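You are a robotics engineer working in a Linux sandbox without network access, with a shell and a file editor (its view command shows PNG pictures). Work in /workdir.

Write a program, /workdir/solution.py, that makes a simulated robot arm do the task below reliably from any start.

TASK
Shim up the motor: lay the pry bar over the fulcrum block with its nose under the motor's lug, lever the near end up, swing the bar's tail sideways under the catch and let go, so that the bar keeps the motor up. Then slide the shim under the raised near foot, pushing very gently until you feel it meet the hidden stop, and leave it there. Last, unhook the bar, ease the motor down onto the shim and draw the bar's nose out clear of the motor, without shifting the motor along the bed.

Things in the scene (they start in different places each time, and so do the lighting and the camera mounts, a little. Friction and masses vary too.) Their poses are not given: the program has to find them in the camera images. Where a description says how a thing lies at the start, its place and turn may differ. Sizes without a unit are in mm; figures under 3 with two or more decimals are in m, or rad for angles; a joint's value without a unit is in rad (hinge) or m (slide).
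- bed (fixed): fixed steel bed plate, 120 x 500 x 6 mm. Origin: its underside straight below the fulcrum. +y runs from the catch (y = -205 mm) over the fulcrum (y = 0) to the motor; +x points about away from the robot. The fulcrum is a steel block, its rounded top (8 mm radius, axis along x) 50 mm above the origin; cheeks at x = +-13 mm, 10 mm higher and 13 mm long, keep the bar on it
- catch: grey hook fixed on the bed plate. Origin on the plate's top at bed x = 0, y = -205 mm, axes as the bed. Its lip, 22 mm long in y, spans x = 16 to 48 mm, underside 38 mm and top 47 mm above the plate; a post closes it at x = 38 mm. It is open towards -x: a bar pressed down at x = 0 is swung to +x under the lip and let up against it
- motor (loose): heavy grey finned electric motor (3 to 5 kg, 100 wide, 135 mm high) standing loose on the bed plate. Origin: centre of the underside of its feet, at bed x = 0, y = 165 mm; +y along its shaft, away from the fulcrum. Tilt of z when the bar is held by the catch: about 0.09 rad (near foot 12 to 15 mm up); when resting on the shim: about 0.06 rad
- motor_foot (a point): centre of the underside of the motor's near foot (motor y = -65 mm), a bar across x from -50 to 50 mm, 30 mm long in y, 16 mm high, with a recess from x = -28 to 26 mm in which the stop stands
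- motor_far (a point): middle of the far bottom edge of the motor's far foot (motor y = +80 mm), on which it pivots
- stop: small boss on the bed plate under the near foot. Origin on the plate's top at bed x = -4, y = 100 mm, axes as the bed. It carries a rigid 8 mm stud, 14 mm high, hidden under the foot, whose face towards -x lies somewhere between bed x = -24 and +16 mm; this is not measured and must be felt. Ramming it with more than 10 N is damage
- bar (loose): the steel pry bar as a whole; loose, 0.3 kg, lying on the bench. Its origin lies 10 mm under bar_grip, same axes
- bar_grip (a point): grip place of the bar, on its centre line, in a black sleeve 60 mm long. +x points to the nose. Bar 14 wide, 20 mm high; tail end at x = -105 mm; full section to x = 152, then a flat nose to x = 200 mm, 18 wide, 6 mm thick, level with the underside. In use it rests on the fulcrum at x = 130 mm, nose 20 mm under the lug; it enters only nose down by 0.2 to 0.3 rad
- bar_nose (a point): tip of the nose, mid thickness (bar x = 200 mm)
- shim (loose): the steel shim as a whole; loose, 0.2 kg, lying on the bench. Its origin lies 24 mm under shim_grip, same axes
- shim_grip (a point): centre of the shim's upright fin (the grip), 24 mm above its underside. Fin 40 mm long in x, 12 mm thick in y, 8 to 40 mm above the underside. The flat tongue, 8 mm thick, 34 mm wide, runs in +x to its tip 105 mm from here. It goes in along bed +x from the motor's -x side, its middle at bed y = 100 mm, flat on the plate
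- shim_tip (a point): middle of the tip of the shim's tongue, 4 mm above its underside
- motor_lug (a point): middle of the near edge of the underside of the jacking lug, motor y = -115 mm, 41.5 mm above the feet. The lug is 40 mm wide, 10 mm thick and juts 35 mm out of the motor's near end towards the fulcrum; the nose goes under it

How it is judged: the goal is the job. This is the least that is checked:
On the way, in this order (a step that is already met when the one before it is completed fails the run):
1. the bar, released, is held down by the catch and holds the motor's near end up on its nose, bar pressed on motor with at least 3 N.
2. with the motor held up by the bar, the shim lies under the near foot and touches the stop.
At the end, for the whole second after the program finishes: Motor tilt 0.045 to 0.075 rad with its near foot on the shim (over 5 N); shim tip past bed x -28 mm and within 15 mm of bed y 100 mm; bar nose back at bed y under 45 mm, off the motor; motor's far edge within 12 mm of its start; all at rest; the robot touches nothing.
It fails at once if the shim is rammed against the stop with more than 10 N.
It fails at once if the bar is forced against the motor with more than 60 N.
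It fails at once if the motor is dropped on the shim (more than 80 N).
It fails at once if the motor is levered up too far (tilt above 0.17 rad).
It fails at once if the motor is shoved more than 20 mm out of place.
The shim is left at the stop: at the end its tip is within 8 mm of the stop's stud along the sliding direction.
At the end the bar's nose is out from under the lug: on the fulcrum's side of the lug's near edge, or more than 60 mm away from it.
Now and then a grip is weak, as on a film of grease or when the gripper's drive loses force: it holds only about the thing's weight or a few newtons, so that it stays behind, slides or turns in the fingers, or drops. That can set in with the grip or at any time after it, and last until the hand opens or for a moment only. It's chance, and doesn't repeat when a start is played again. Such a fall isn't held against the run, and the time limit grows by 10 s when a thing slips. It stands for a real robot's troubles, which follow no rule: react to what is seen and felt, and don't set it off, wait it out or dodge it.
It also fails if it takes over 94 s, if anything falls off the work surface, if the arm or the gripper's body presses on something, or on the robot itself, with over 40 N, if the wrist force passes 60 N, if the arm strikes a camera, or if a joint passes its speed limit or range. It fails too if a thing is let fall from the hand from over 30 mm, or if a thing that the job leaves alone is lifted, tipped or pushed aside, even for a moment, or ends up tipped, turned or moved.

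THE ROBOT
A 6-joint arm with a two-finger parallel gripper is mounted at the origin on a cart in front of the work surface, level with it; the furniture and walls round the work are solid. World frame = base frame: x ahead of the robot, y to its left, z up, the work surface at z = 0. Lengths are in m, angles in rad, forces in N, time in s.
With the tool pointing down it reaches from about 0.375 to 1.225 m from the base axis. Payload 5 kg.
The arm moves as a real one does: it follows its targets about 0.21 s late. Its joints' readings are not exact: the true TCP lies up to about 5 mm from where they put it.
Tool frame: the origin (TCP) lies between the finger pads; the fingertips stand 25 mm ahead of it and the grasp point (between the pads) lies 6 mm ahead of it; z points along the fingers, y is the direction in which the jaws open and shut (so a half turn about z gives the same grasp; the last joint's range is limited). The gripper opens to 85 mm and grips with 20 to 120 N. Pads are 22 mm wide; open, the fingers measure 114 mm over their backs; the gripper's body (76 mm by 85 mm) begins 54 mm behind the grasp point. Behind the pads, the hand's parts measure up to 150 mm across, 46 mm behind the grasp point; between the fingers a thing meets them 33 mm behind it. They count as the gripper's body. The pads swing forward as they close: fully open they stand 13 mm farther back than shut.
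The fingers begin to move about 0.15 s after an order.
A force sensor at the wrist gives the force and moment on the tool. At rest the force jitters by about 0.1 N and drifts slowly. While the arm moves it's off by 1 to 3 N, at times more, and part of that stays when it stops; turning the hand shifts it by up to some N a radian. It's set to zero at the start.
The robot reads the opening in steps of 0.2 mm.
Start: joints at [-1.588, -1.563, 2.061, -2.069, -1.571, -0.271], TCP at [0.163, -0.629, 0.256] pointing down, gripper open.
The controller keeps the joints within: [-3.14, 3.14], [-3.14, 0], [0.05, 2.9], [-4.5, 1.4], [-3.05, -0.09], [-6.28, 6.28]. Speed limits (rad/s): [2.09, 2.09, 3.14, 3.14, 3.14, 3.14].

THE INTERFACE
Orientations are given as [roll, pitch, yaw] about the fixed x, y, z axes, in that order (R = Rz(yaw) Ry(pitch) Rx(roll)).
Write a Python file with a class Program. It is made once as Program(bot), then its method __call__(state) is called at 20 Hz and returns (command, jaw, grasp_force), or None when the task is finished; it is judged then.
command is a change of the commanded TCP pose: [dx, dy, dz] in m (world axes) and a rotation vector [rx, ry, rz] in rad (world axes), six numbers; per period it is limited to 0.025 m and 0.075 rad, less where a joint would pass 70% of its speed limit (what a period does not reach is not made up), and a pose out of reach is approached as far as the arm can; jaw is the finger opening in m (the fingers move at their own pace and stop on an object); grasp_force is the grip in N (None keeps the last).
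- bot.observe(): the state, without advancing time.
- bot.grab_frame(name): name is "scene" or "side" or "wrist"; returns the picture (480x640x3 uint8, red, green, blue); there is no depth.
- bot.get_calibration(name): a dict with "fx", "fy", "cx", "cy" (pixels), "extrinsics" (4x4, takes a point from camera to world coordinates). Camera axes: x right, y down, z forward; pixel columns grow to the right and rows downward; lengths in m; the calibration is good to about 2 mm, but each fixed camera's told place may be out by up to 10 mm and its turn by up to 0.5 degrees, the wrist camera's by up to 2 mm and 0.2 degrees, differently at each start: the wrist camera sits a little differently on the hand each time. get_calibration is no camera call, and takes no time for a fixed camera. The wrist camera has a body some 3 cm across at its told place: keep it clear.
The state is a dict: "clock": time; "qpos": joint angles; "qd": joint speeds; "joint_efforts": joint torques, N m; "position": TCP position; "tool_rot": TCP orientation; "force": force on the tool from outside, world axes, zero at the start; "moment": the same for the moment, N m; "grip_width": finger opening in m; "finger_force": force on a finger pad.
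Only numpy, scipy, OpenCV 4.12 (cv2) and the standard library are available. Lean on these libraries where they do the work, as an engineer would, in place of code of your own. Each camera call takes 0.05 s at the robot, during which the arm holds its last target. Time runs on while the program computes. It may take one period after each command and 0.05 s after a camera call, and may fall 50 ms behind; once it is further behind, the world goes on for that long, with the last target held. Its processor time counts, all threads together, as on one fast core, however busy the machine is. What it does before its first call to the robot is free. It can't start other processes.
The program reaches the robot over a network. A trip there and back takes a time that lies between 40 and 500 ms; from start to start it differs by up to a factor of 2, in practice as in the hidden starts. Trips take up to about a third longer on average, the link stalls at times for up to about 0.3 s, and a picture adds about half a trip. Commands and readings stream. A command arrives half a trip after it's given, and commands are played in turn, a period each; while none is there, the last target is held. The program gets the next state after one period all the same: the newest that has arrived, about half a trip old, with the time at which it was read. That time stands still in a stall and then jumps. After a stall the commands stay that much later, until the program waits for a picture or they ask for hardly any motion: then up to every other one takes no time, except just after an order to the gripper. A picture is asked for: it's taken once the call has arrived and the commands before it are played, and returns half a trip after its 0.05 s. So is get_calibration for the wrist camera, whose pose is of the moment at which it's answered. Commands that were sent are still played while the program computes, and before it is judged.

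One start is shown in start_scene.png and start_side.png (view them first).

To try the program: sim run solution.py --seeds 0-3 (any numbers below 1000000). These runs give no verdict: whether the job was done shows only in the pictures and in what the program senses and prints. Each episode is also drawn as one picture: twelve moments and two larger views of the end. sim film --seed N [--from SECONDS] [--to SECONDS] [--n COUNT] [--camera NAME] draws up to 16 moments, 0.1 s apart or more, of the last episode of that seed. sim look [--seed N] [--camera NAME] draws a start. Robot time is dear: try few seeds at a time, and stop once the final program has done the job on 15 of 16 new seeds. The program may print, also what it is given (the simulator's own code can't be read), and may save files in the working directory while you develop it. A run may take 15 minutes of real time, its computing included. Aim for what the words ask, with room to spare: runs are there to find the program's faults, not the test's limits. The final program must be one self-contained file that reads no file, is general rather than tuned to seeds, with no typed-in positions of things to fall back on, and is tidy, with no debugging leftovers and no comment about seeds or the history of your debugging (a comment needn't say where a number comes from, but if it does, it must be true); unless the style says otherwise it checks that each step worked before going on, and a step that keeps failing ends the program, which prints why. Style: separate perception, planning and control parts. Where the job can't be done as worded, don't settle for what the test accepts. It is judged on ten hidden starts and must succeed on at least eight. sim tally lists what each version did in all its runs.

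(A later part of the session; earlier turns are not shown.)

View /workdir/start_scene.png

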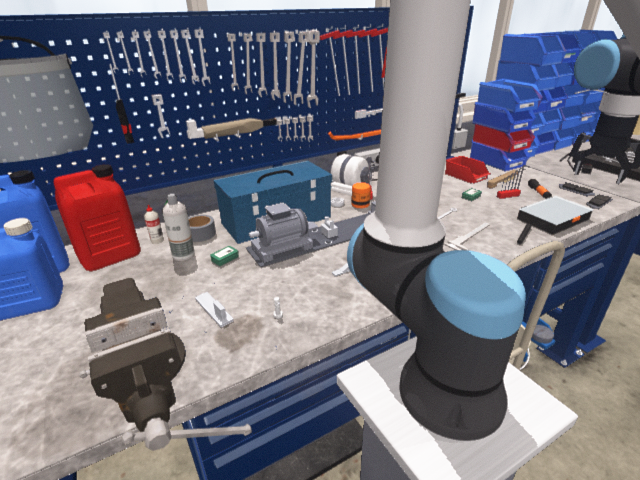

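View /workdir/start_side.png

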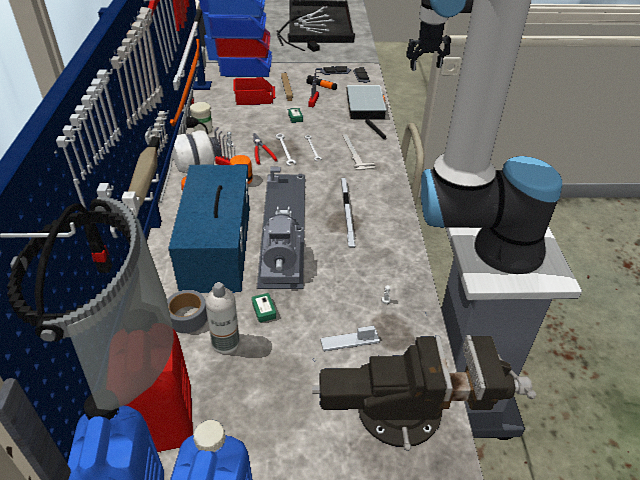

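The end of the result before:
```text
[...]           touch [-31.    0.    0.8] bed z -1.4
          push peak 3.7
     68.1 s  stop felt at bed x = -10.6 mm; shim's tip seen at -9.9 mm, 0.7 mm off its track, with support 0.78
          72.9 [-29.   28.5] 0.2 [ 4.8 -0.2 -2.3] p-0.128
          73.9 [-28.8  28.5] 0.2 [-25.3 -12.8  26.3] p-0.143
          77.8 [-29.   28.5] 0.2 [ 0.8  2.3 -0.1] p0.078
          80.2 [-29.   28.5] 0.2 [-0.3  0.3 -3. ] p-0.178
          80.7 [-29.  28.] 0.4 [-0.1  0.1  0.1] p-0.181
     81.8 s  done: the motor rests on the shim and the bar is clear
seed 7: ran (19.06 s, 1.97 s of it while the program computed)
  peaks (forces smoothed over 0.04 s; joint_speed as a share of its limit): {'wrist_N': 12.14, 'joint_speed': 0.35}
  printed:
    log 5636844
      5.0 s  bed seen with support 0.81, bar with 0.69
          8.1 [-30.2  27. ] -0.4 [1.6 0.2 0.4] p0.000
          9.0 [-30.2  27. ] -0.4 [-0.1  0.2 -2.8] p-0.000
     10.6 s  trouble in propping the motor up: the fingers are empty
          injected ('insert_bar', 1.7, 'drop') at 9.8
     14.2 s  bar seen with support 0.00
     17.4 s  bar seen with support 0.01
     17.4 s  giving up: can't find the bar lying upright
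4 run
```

```bash
cd /workdir; cp data/log_5628638.pkl data/log_drop3.pkl; cp data/log_5636844.pkl data/log_drop4.pkl;cp data/log_5693900.pkl data/log_s4.pkl; python3 -c "
exec(open('dev/t3.py').read())
S,V=load('drop3');tr(S,bedof(V),14.6,16,2);W=V[-2:]
S,V=load('drop4');W+=V[-4:]
S,V=load('s4');trace(S,37.6,41.6,2);tr(S,bedof(V),72,75,3);pics(W+[v for v in V if 35<v.t<45],3,1)"
```

View /workdir/data/m.png

```text
14.60 fulc [-64.5 -41.3  73.1] tail [ -62.8 -266.3   73.1] [ 0.    -0.     1.578] F [-0.4  0.5 -0.6] M [-0.    0.02 -0.  ] 38.0 0.0
14.70 fulc [-66.4 -41.1  49.2] tail [ -64.6 -266.    49.1] [ 0.001 -0.     1.579] F [ 0.1  0.2 -1.8] M [-0.    0.01 -0.  ] 38.0 0.0
14.81 fulc [-67.3 -40.8  30.9] tail [ -65.5 -265.8   30.8] [ 0.001 -0.     1.579] F [0.3 0.8 0.4] M [ 0.01 -0.    0.01] 38.0 0.0
14.91 fulc [-67.6 -40.7  18.7] tail [ -65.8 -265.7   18.6] [ 0.    -0.     1.579] F [-0.6 -0.8 -1.2] M [0.01 0.   0.  ] 38.0 0.0
15.00 fulc [-67.8 -40.6  10.5] tail [ -66.  -265.6   10.5] [ 0.    -0.     1.579] F [-0.2 -0.4 -0.7] M [-0.   -0.   -0.02] 38.0 0.0
15.10 fulc [-67.9 -40.5   4.8] tail [ -66.1 -265.5    4.8] [ 0.    -0.     1.579] F [-0.1  0.6  0.1] M [ 0.  0. -0.] 38.0 0.0
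15.20 fulc [-67.5 -40.7   2.4] tail [ -65.7 -265.7    2.5] [-0.001  0.     1.579] F [-16.6  13.   46. ] M [3.84 3.84 0.29] 38.0 23.0
37.63 [442.73 -24.12  35.7 ] [ 0.01 -0.   -0.11] p0.100 F [ 0.3  0.5 -0.2] M [0.04 0.2  0.01] 38.0 0.0
37.73 [442.73 -24.12  35.63] [ 0.01  0.   -0.04] p0.100 F [0.3 0.7 0.1] M [ 0.04  0.19 -0.01] 38.0 0.0
37.83 [442.73 -24.12  35.6 ] [ 0.   -0.   -0.01] p0.100 F [ 0.3  0.5 -0. ] M [0.04 0.2  0.  ] 38.0 0.0
37.92 [442.73 -24.12  35.59] [ 0.01 -0.   -0.  ] p0.100 F [ 0.2  0.6 -0.1] M [0.05 0.2  0.  ] 38.0 0.0
38.03 [442.73 -24.12  35.59] [ 0. -0. -0.] p0.100 F [ 0.2  0.6 -0.1] M [0.05 0.2  0.  ] 38.0 0.0
38.13 [442.73 -24.12  35.58] [ 0. -0.  0.] p0.100 F [ 0.3  0.4 -0.2] M [0.05 0.19 0.  ] 27.2 0.0
38.23 [442.73 -24.12  35.58] [ 0.   -0.    0.08] p0.100 F [0.3 0.5 0. ] M [0.04 0.2  0.01] 16.2 0.0
38.33 [442.73 -24.13  35.59] [0.   0.01 0.16] p0.100 F [-0.4 -1.1  0.8] M [-0.37  0.34 -0.06] 14.1 0.8
38.43 [442.77 -24.21  35.65] [-0.03  0.09  0.1 ] p0.100 F [-0.8 -1.8  1.2] M [-0.52  0.44 -0.13] 12.2 3.0
38.53 [442.79 -24.17  35.71] [-0.06  0.05  0.04] p0.100 F [ 0.8 -0.  -0.6] M [-0.09  0.06 -0.02] 11.7 19.9
38.63 [442.75 -24.14  35.71] [-0.01  0.02  0.03] p0.100 F [ 0.9  0.2 -1.1] M [-0.04  0.08 -0.02] 11.7 19.9
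38.73 [442.72 -24.12  35.71] [0.01 0.   0.87] p0.100 F [ 0.9  0.2 -1.2] M [-0.03  0.12 -0.02] 11.7 19.9
38.83 [442.71 -24.12  35.71] [ 0.03 -0.    5.03] p0.100 F [ 0.7  0.1 -1.3] M [-0.03  0.12 -0.02] 11.7 19.9
38.92 [442.62 -24.07  35.87] [ 0.11 -0.05  8.21] p0.100 F [ 0.2  0.3 -2.4] M [0.06 0.33 0.01] 11.7 19.8
39.03 [442.57 -24.05  37.01] [ 2.7  -0.7  12.72] p0.100 F [-0.1  0.5 -2.1] M [0.05 0.32 0.01] 11.7 19.8
39.12 [442.56 -24.03  39.28] [ 5.43 -1.39 11.94] p0.099 F [ 0.1  0.4 -2.6] M [0.09 0.33 0.01] 11.7 19.8
39.23 [443.46 -24.25  43.85] [ 7.24 -1.84  4.31] p0.099 F [-0.5  0.7 -1.9] M [0.06 0.34 0.  ] 11.7 19.8
39.32 [445.03 -24.65  47.14] [ 5.86 -1.47 -1.85] p0.100 F [ 0.1  0.9 -1.7] M [0.06 0.33 0.02] 11.7 19.8
39.42 [447.59 -25.31  48.75] [ 3.3  -0.82 -4.66] p0.100 F [-0.2  0.4 -1.3] M [0.05 0.29 0.01] 11.7 19.8
39.53 [449.42 -25.76  47.43] [ 1.47 -0.37 -3.34] p0.100 F [ 0.3  0.3 -1.8] M [0.06 0.31 0.01] 11.7 19.8
39.63 [450.19 -25.94  45.81] [ 0.7  -0.19 -1.72] p0.100 F [ 0.7  0.6 -2.3] M [ 0.06  0.31 -0.01] 11.7 19.8
39.73 [450.49 -26.    44.74] [ 0.39 -0.13 -0.66] p0.100 F [ 0.4  0.6 -2.1] M [ 0.05  0.31 -0.  ] 11.7 19.8
39.83 [450.64 -26.03  44.28] [ 0.25 -0.1  -0.19] p0.100 F [ 0.1  0.8 -1.9] M [0.05 0.32 0.  ] 11.7 19.8
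39.93 [450.7  -26.05  44.09] [ 0.19 -0.08 -0.  ] p0.100 F [ 0.1  0.6 -1.9] M [0.06 0.31 0.01] 11.7 19.8
40.03 [450.73 -26.05  44.02] [ 0.16 -0.08  0.07] p0.100 F [ 0.1  0.7 -1.8] M [0.05 0.31 0.02] 11.7 19.8
40.13 [450.74 -26.06  43.99] [ 0.45 -0.11  0.1 ] p0.100 F [ 0.2  0.5 -2. ] M [0.06 0.32 0.01] 11.7 19.8
40.19 [450.74 -26.05  43.98] [ 1.14 -0.19  0.1 ] p0.100 F [ 0.   0.5 -2. ] M [0.05 0.32 0.01] 11.7 19.8
40.33 [450.83 -26.07  43.97] [ 1.55 -0.24  0.11] p0.100 F [ 0.1  0.5 -1.8] M [0.05 0.32 0.01] 11.7 19.8
40.43 [450.95 -26.08  43.97] [ 2.61 -0.37  0.11] p0.100 F [ 0.2  0.4 -1.9] M [0.05 0.33 0.01] 11.7 19.8
40.52 [451.2  -26.11  43.97] [ 3.55 -0.48  0.12] p0.100 F [ 0.2  0.4 -2. ] M [0.06 0.33 0.01] 11.7 19.8
40.63 [451.88 -26.19  43.97] [ 4.07 -0.54  0.12] p0.100 F [ 0.3  0.7 -2. ] M [0.05 0.33 0.  ] 11.7 19.8
40.73 [452.81 -26.31  43.97] [ 4.33 -0.57  0.12] p0.100 F [ 0.3  0.4 -2.1] M [0.05 0.32 0.01] 11.7 19.8
40.83 [453.9  -26.44  43.97] [ 4.43 -0.58  0.11] p0.100 F [-0.2 -0.9 -1.3] M [-0.13  0.25  0.02] 11.7 19.8
40.93 [455.06 -26.59  43.99] [ 4.46 -0.58  0.1 ] p0.100 F [-0.5  0.6 -1.1] M [ 0.08  0.39 -0.  ] 11.7 20.8
41.03 [456.24 -26.73  43.99] [ 4.48 -0.58  0.1 ] p0.100 F [-0.9  0.7 -1. ] M [0.08 0.38 0.02] 11.7 20.8
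41.13 [457.42 -26.87  43.99] [ 4.49 -0.58  0.09] p0.100 F [-0.7  0.8 -1.3] M [0.07 0.39 0.01] 11.7 20.8
41.23 [458.02 -26.83  43.65] [-4.45  0.38  0.44] p0.098 F [-14.5   1.8   5.5] M [ 0.36  3.77 -0.06] 11.7 21.9
41.33 [458.29 -26.66  43.11] [-4.73  0.21  0.97] p0.097 F [-22.    1.7   7.2] M [ 0.3   5.88 -0.15] 11.7 22.3
41.43 [457.91 -26.76  43.43] [-4.34  0.31  0.66] p0.098 F [-0.1 -0.  -2.1] M [ 0.    0.48 -0.02] 11.7 20.7
41.53 [456.03 -26.68  43.93] [-2.46  0.23  0.16] p0.100 F [ 0.1  0.3 -1.7] M [0.06 0.34 0.01] 11.7 20.7
72.02 fulc [ 1.6 -0.7 50. ] tail [  30.7 -221.9   21.3] [ 0.    -0.128  1.702] F [-0.1  0.1  0.1] M [-0.26 -0.02  0.01] 21.0 0.0
72.17 fulc [ 1.6 -0.7 50. ] tail [  30.7 -221.9   21.3] [ 0.    -0.128  1.702] F [-0.1  0.   0.2] M [-0.25 -0.03  0.01] 16.2 0.0
72.32 fulc [ 1.9 -0.6 50.2] tail [  31.1 -221.9   21.4] [-0.001 -0.128  1.702] F [ 3.8  0.9 -1.5] M [-0.09 -1.16 -0.26] 13.6 21.4
72.47 fulc [ 1.9 -0.7 50.3] tail [  31.1 -221.9   21.6] [-0.001 -0.128  1.702] F [2.7 1.  1.5] M [ 0.09 -0.77 -0.25] 11.7 99.1
72.61 fulc [ 1.9 -0.7 50.4] tail [  31.1 -221.9   21.7] [-0.001 -0.128  1.702] F [ 4.2  0.6 -1.6] M [-0.13 -1.21 -0.33] 11.7 99.0
72.62 fulc [ 1.9 -0.7 50.4] tail [  31.1 -221.9   21.7] [-0.001 -0.128  1.702] F [ 4.3  0.8 -1.6] M [-0.15 -1.2  -0.32] 11.7 99.0
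73.19 fulc [ 1.9 -0.7 50.4] tail [  31.  -221.9   21.7] [-0.001 -0.128  1.702] F [ 4.7  0.5 -2.4] M [-0.23 -1.37 -0.35] 11.7 99.0
73.34 fulc [ 1.9 -0.7 50.4] tail [  31.1 -221.9   21.6] [-0.001 -0.128  1.702] F [ 2.9 -0.1 -0.5] M [-0.36 -0.84 -0.22] 11.7 99.0
73.49 fulc [ 2.3 -0.5 50.6] tail [  31.4 -221.6   21.1] [-0.    -0.131  1.702] F [-2.1 -3.2  7.9] M [-1.01  0.65  0.17] 11.7 100.4
73.64 fulc [ 2.9 -0.2 50.8] tail [  32.  -221.2   20. ] [-0.    -0.137  1.702] F [-12.7 -10.1  17.3] M [-2.69  3.6   0.81] 11.7 101.7
73.79 fulc [ 3.1 -0.  50.8] tail [  32.1 -220.9   19. ] [ 0.    -0.142  1.701] F [-20.8 -14.6  23.8] M [-3.67  5.93  1.19] 11.7 102.8
73.94 fulc [ 3.2  0.  50.9] tail [  32.1 -220.8   18.8] [ 0.001 -0.143  1.701] F [-23.6 -15.8  26.3] M [-3.93  6.66  1.3 ] 11.7 103.2
74.25 fulc [ 3.2  0.  50.9] tail [  32.1 -220.8   18.7] [ 0.001 -0.144  1.701] F [-23.5 -16.2  26.1] M [-4.08  6.68  1.35] 11.7 103.2
74.39 fulc [ 3.4  0.1 50.9] tail [  31.5 -220.8   18.7] [ 0.    -0.144  1.697] F [-13.4 -16.1  16.8] M [-4.35  3.73  1.1 ] 11.7 102.0
74.55 fulc [ 3.7  0.1 51. ] tail [  28.6 -221.2   18.8] [-0.001 -0.144  1.683] F [ -2.4 -16.9   8.1] M [-4.85  0.65  0.86] 11.7 101.1
74.68 fulc [ 3.4  0.  51.1] tail [  23.8 -221.7   18.9] [-0.002 -0.143  1.662] F [  0.6 -17.8   6. ] M [-5.4  -0.22  0.6 ] 11.7 100.6
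74.80 fulc [ 3.  -0.  51.1] tail [  18.9 -222.1   19. ] [-0.002 -0.143  1.642] F [  1.1 -18.4   5.7] M [-5.44 -0.44  0.41] 11.7 100.4
74.80 fulc [ 3.  -0.  51.1] tail [  18.9 -222.1   19. ] [-0.002 -0.143  1.642] F [  1.1 -18.4   5.7] M [-5.44 -0.44  0.41] 11.7 100.4
```

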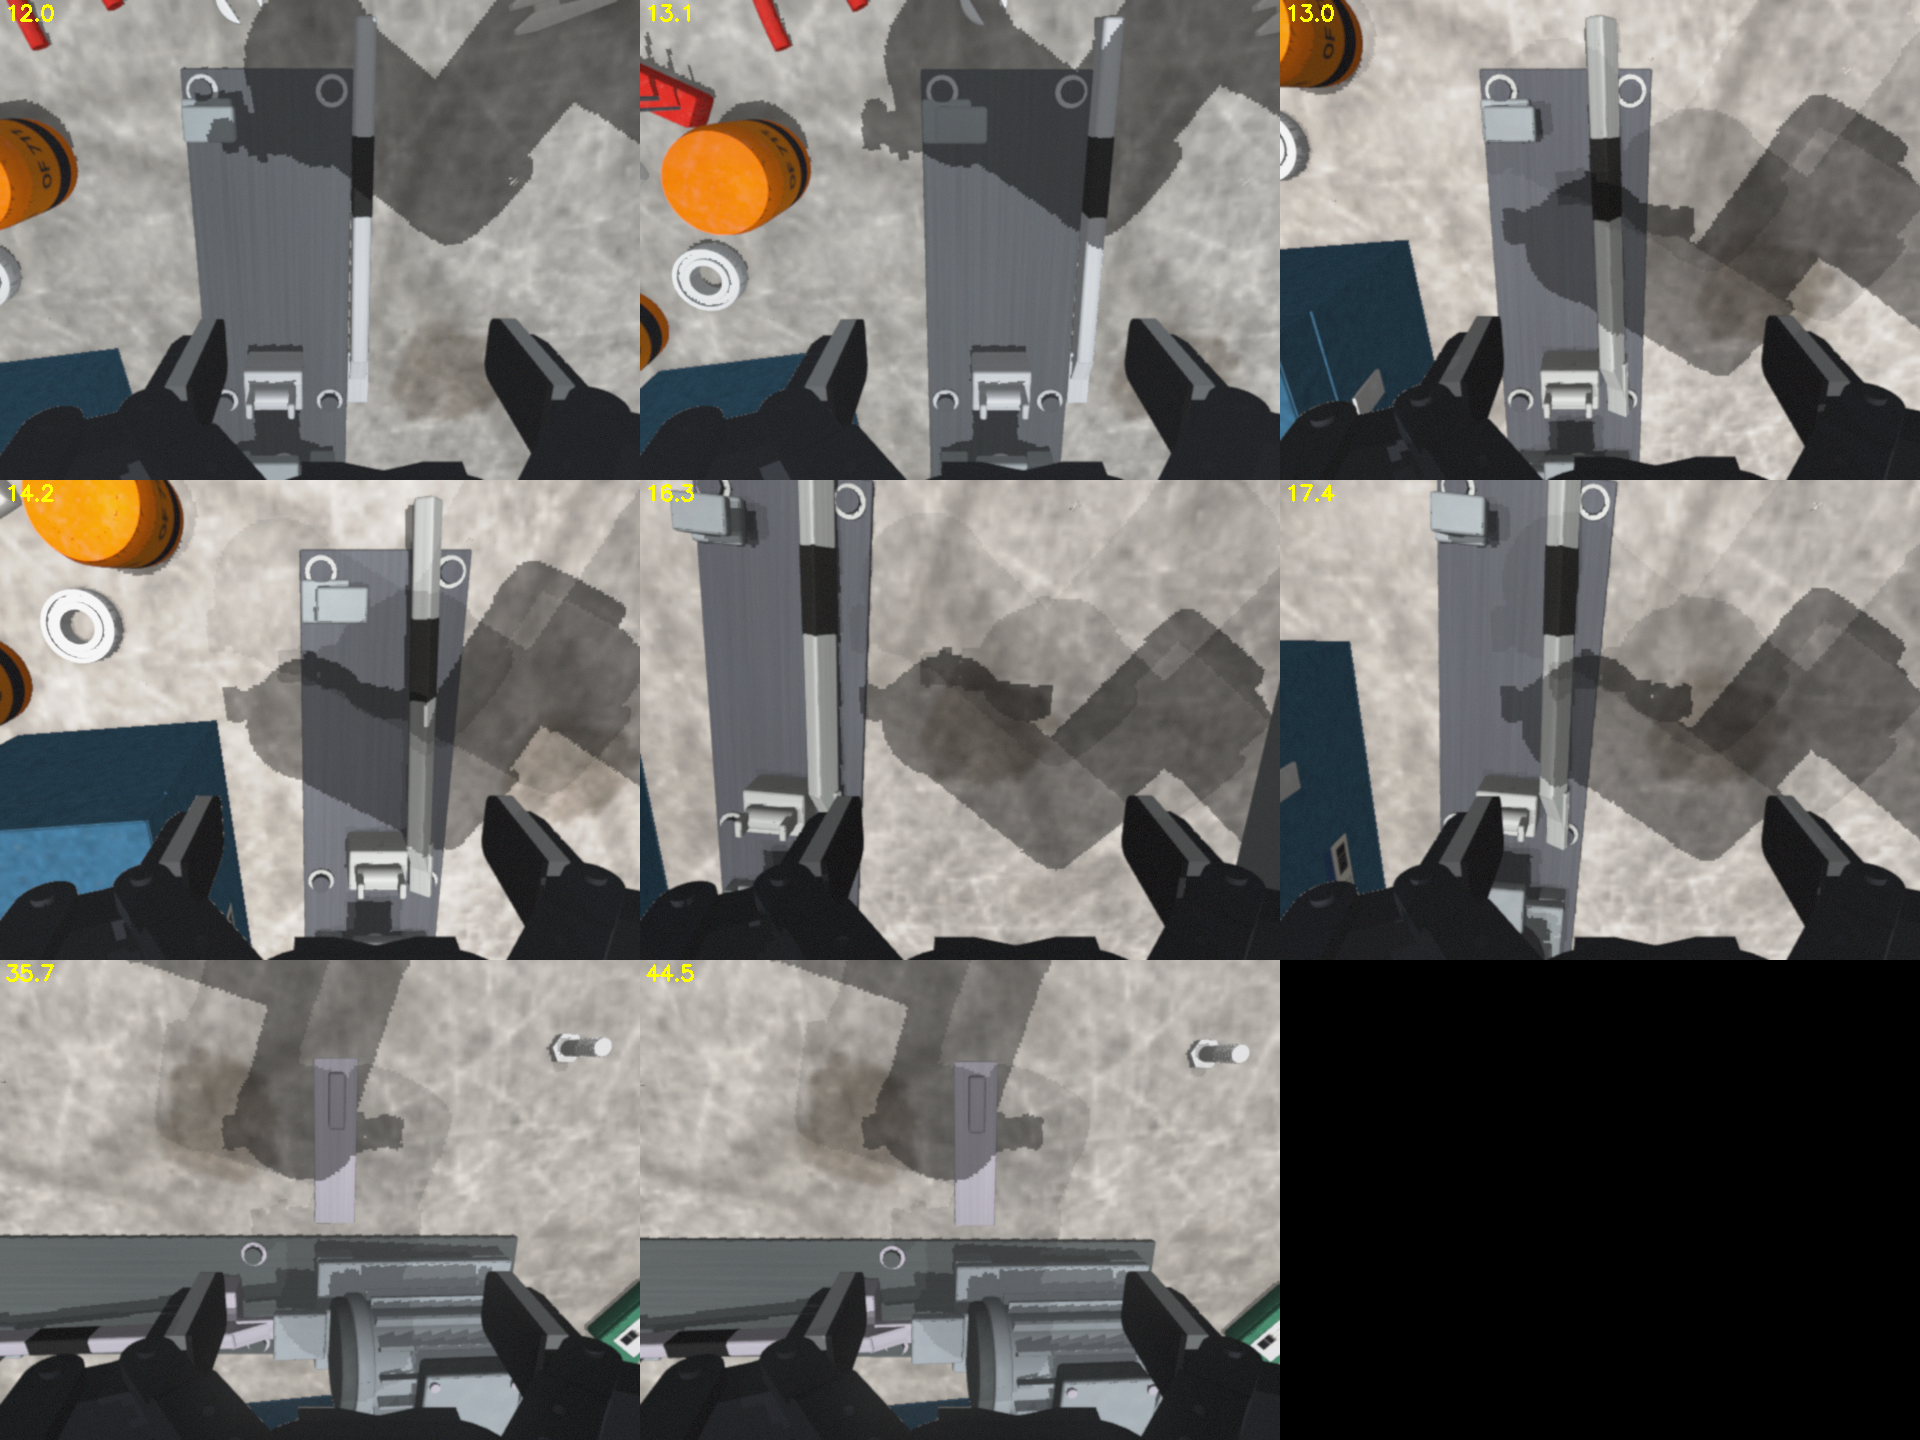

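```bash
cd /workdir; cat > dev/t6.py <<'E'
exec(open('dev/t3.py').read())
for n,i in (('drop2',-4),('drop3',-2),('drop4',-4),('drop1',-2),('gr',10),('s4',9)):
    S,V=load(n);bed=bedof(V);W=[V[i],V[i+1]];place=level(bar_on_fulcrum(bed,0,drawn=DRAW),bed[2,3]);print(n,W[0].t,W[1].t)
    for name,g in (('flat',raised(place,.003)),('lean',raised(place,.014)@pose(pitch=-.1)),('laid',bar_on_fulcrum(bed,-.155,drawn=DRAW)),('bite',bar_on_fulcrum(bed,.17))):
        t=time.process_time();r=find_bar_near(W,[g],.12,.5,PROPPED_UP);t=time.process_time()-t
        o=[]
        for roll in (0,-.6,.6,-1.57,1.57):
            q=best_fits(BAR,W,[r.pose@shift(z=.01+dz)@pose(roll=roll)@shift(z=-.01) for dz in (0,)],(.02,.02,.01,.2 if roll else 0,.1,.1),reaches=(7,5,4,3,2,2))[0];o.append(q)
        q=max(o,key=lambda s:s.support)
        print('  ',name,'%.2f'%t,fmt(inverse(bed)@r.pose),'%.2f'%r.support,np.round([x.support for x in o],2),fmt(inverse(bed)@q.pose))
E
python3 dev/t6.py
```

```text
drop2 12.7667 13.85
   flat 0.52 [ -26.9 -165.5    0.5] [ 0.    -0.007  1.633] 0.44 [0.44 0.47 0.45 0.66 0.65] [ -14.9 -165.3   14.1] [-1.497 -0.015  1.633]
   lean 0.49 [ -21.5 -165.    11.5] [ 0.    -0.076  1.64 ] 0.44 [0.44 0.52 0.39 0.64 0.64] [ -14.7 -164.8   10.9] [-1.478 -0.051  1.635]
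   laid 0.52 [ -23.1 -165.    20.3] [ 0.001 -0.153  1.662] 0.23 [0.27 0.32 0.27 0.35 0.09] [ -14.2 -164.8   23.1] [-1.597 -0.203  1.641]
   bite 0.45 [ -23.1 -191.7   79.5] [0.002 0.174 1.629] 0.42 [0.41 0.28 0.25 0.36 0.25] [ -23.1 -191.7   79.2] [0.002 0.17  1.629]
drop3 11.9583 13.0667
   flat 0.49 [ -67.7 -165.6   -0.5] [ 0.    -0.004  1.579] 0.68 [0.68 0.39 0.35 0.42 0.32] [ -67.7 -165.6   -0.5] [ 0.    -0.004  1.579]
   lean 0.53 [ -67.6 -165.6   -0.1] [ 0.003 -0.003  1.579] 0.69 [0.68 0.38 0.35 0.42 0.32] [ -67.7 -165.6   -0.4] [ 0.003 -0.003  1.579]
   laid 0.53 [ -63.5 -166.2   17.3] [ 0.009 -0.273  1.598] 0.23 [0.24 0.21 0.19 0.2  0.14] [ -64.8 -165.1   15. ] [ 0.014 -0.306  1.579]
   bite 0.46 [ -60.9 -179.1   54.8] [0.001 0.171 1.599] 0.34 [0.34 0.21 0.24 0.28 0.18] [ -62.4 -180.5   48.6] [-0.001  0.136  1.587]
drop4 12.9917 14.1667
   flat 0.49 [ -53.  -210.7  -14.9] [-0.    -0.023  1.569] 0.00 [0. 0. 0. 0. 0.] [ -52.7 -210.9  -14.1] [-0.    -0.015  1.571]
   lean 0.51 [ -42.5 -243.6   15.2] [-0.001 -0.026  1.61 ] 0.00 [0. 0. 0. 0. 0.] [ -42.3 -245.7   15.3] [-0.001 -0.019  1.613]
   laid 0.50 [ -42.8 -242.4   11.3] [-0.002 -0.097  1.604] 0.00 [0. 0. 0. 0. 0.] [ -42.5 -243.6   14.4] [-0.002 -0.033  1.61 ]
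   bite 0.45 [ -41.4 -211.6   87.5] [0.008 0.27  1.613] 0.01 [0.01 0.01 0.05 0.   0.  ] [ -43.1 -212.    98.6] [0.511 0.307 1.625]
drop1 12.3333 13.3583
   flat 0.51 [-126.7 -159.5   -3.8] [0.    0.004 1.573] 0.29 [0.37 0.3  0.25 0.31 0.29] [-126.4 -159.9   -1.3] [0.    0.019 1.553]
   lean 0.40 [-121.3 -160.7   10.4] [-0.    -0.089  1.624] 0.19 [0.25 0.19 0.21 0.22 0.18] [-124. -160.    5.] [-0.    -0.083  1.621]
   laid 0.45 [-111.3 -162.7   31.3] [-0.003 -0.069  1.625] 0.18 [0.18 0.12 0.17 0.15 0.16] [-111.3 -162.7   31.5] [-0.004 -0.055  1.631]
   bite 0.44 [ -84.6 -189.8   85.4] [0.004 0.207 1.571] 0.19 [0.2  0.   0.25 0.   0.07] [ -88.7 -188.    89.5] [0.584 0.178 1.571]
gr 19.6917 20.7917
   flat 0.45 [  20.3 -110.2    6.1] [-0.     0.058  1.688] 0.34 [0.34 0.27 0.34 0.39 0.36] [  30.8 -108.2   17.1] [-1.69   0.11   1.684]
   lean 0.44 [  14.4 -185.5   17.6] [-0.    -0.039  1.715] 0.00 [0.03 0.08 0.1  0.   0.  ] [   6.9 -184.8    3.8] [ 0.535 -0.104  1.704]
   laid 0.50 [  18.1 -107.3   31.5] [-0.    -0.14   1.714] 0.30 [0.34 0.24 0.21 0.27 0.14] [  18.2 -110.7   38.2] [ 0.    -0.103  1.713]
   bite 0.44 [  16.4 -121.6   69.8] [-0.005  0.162  1.687] 0.65 [0.65 0.26 0.27 0.18 0.3 ] [  16.4 -121.6   69.8] [-0.005  0.162  1.687]
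s4 20.2583 21.3833
   flat 0.45 [  18.4 -125.7   27.9] [-0.     0.031  1.686] 0.43 [0.45 0.34 0.22 0.19 0.38] [  18.2 -125.9   31.6] [0.    0.018 1.689]
   lean 0.44 [  18.1 -125.4   33.1] [-0.    -0.022  1.696] 0.50 [0.52 0.36 0.32 0.26 0.42] [  18.1 -125.1   33.5] [-0.    -0.038  1.697]
   laid 0.53 [  17.6 -123.4   34. ] [-0.001 -0.134  1.702] 0.66 [0.66 0.34 0.35 0.17 0.4 ] [  17.6 -123.4   34. ] [-0.001 -0.135  1.702]
   bite 0.49 [  14.4 -136.1   75.3] [-0.002  0.113  1.674] 0.37 [0.36 0.22 0.23 0.22 0.27] [  14.5 -136.5   75.1] [-0.002  0.11   1.675]
```

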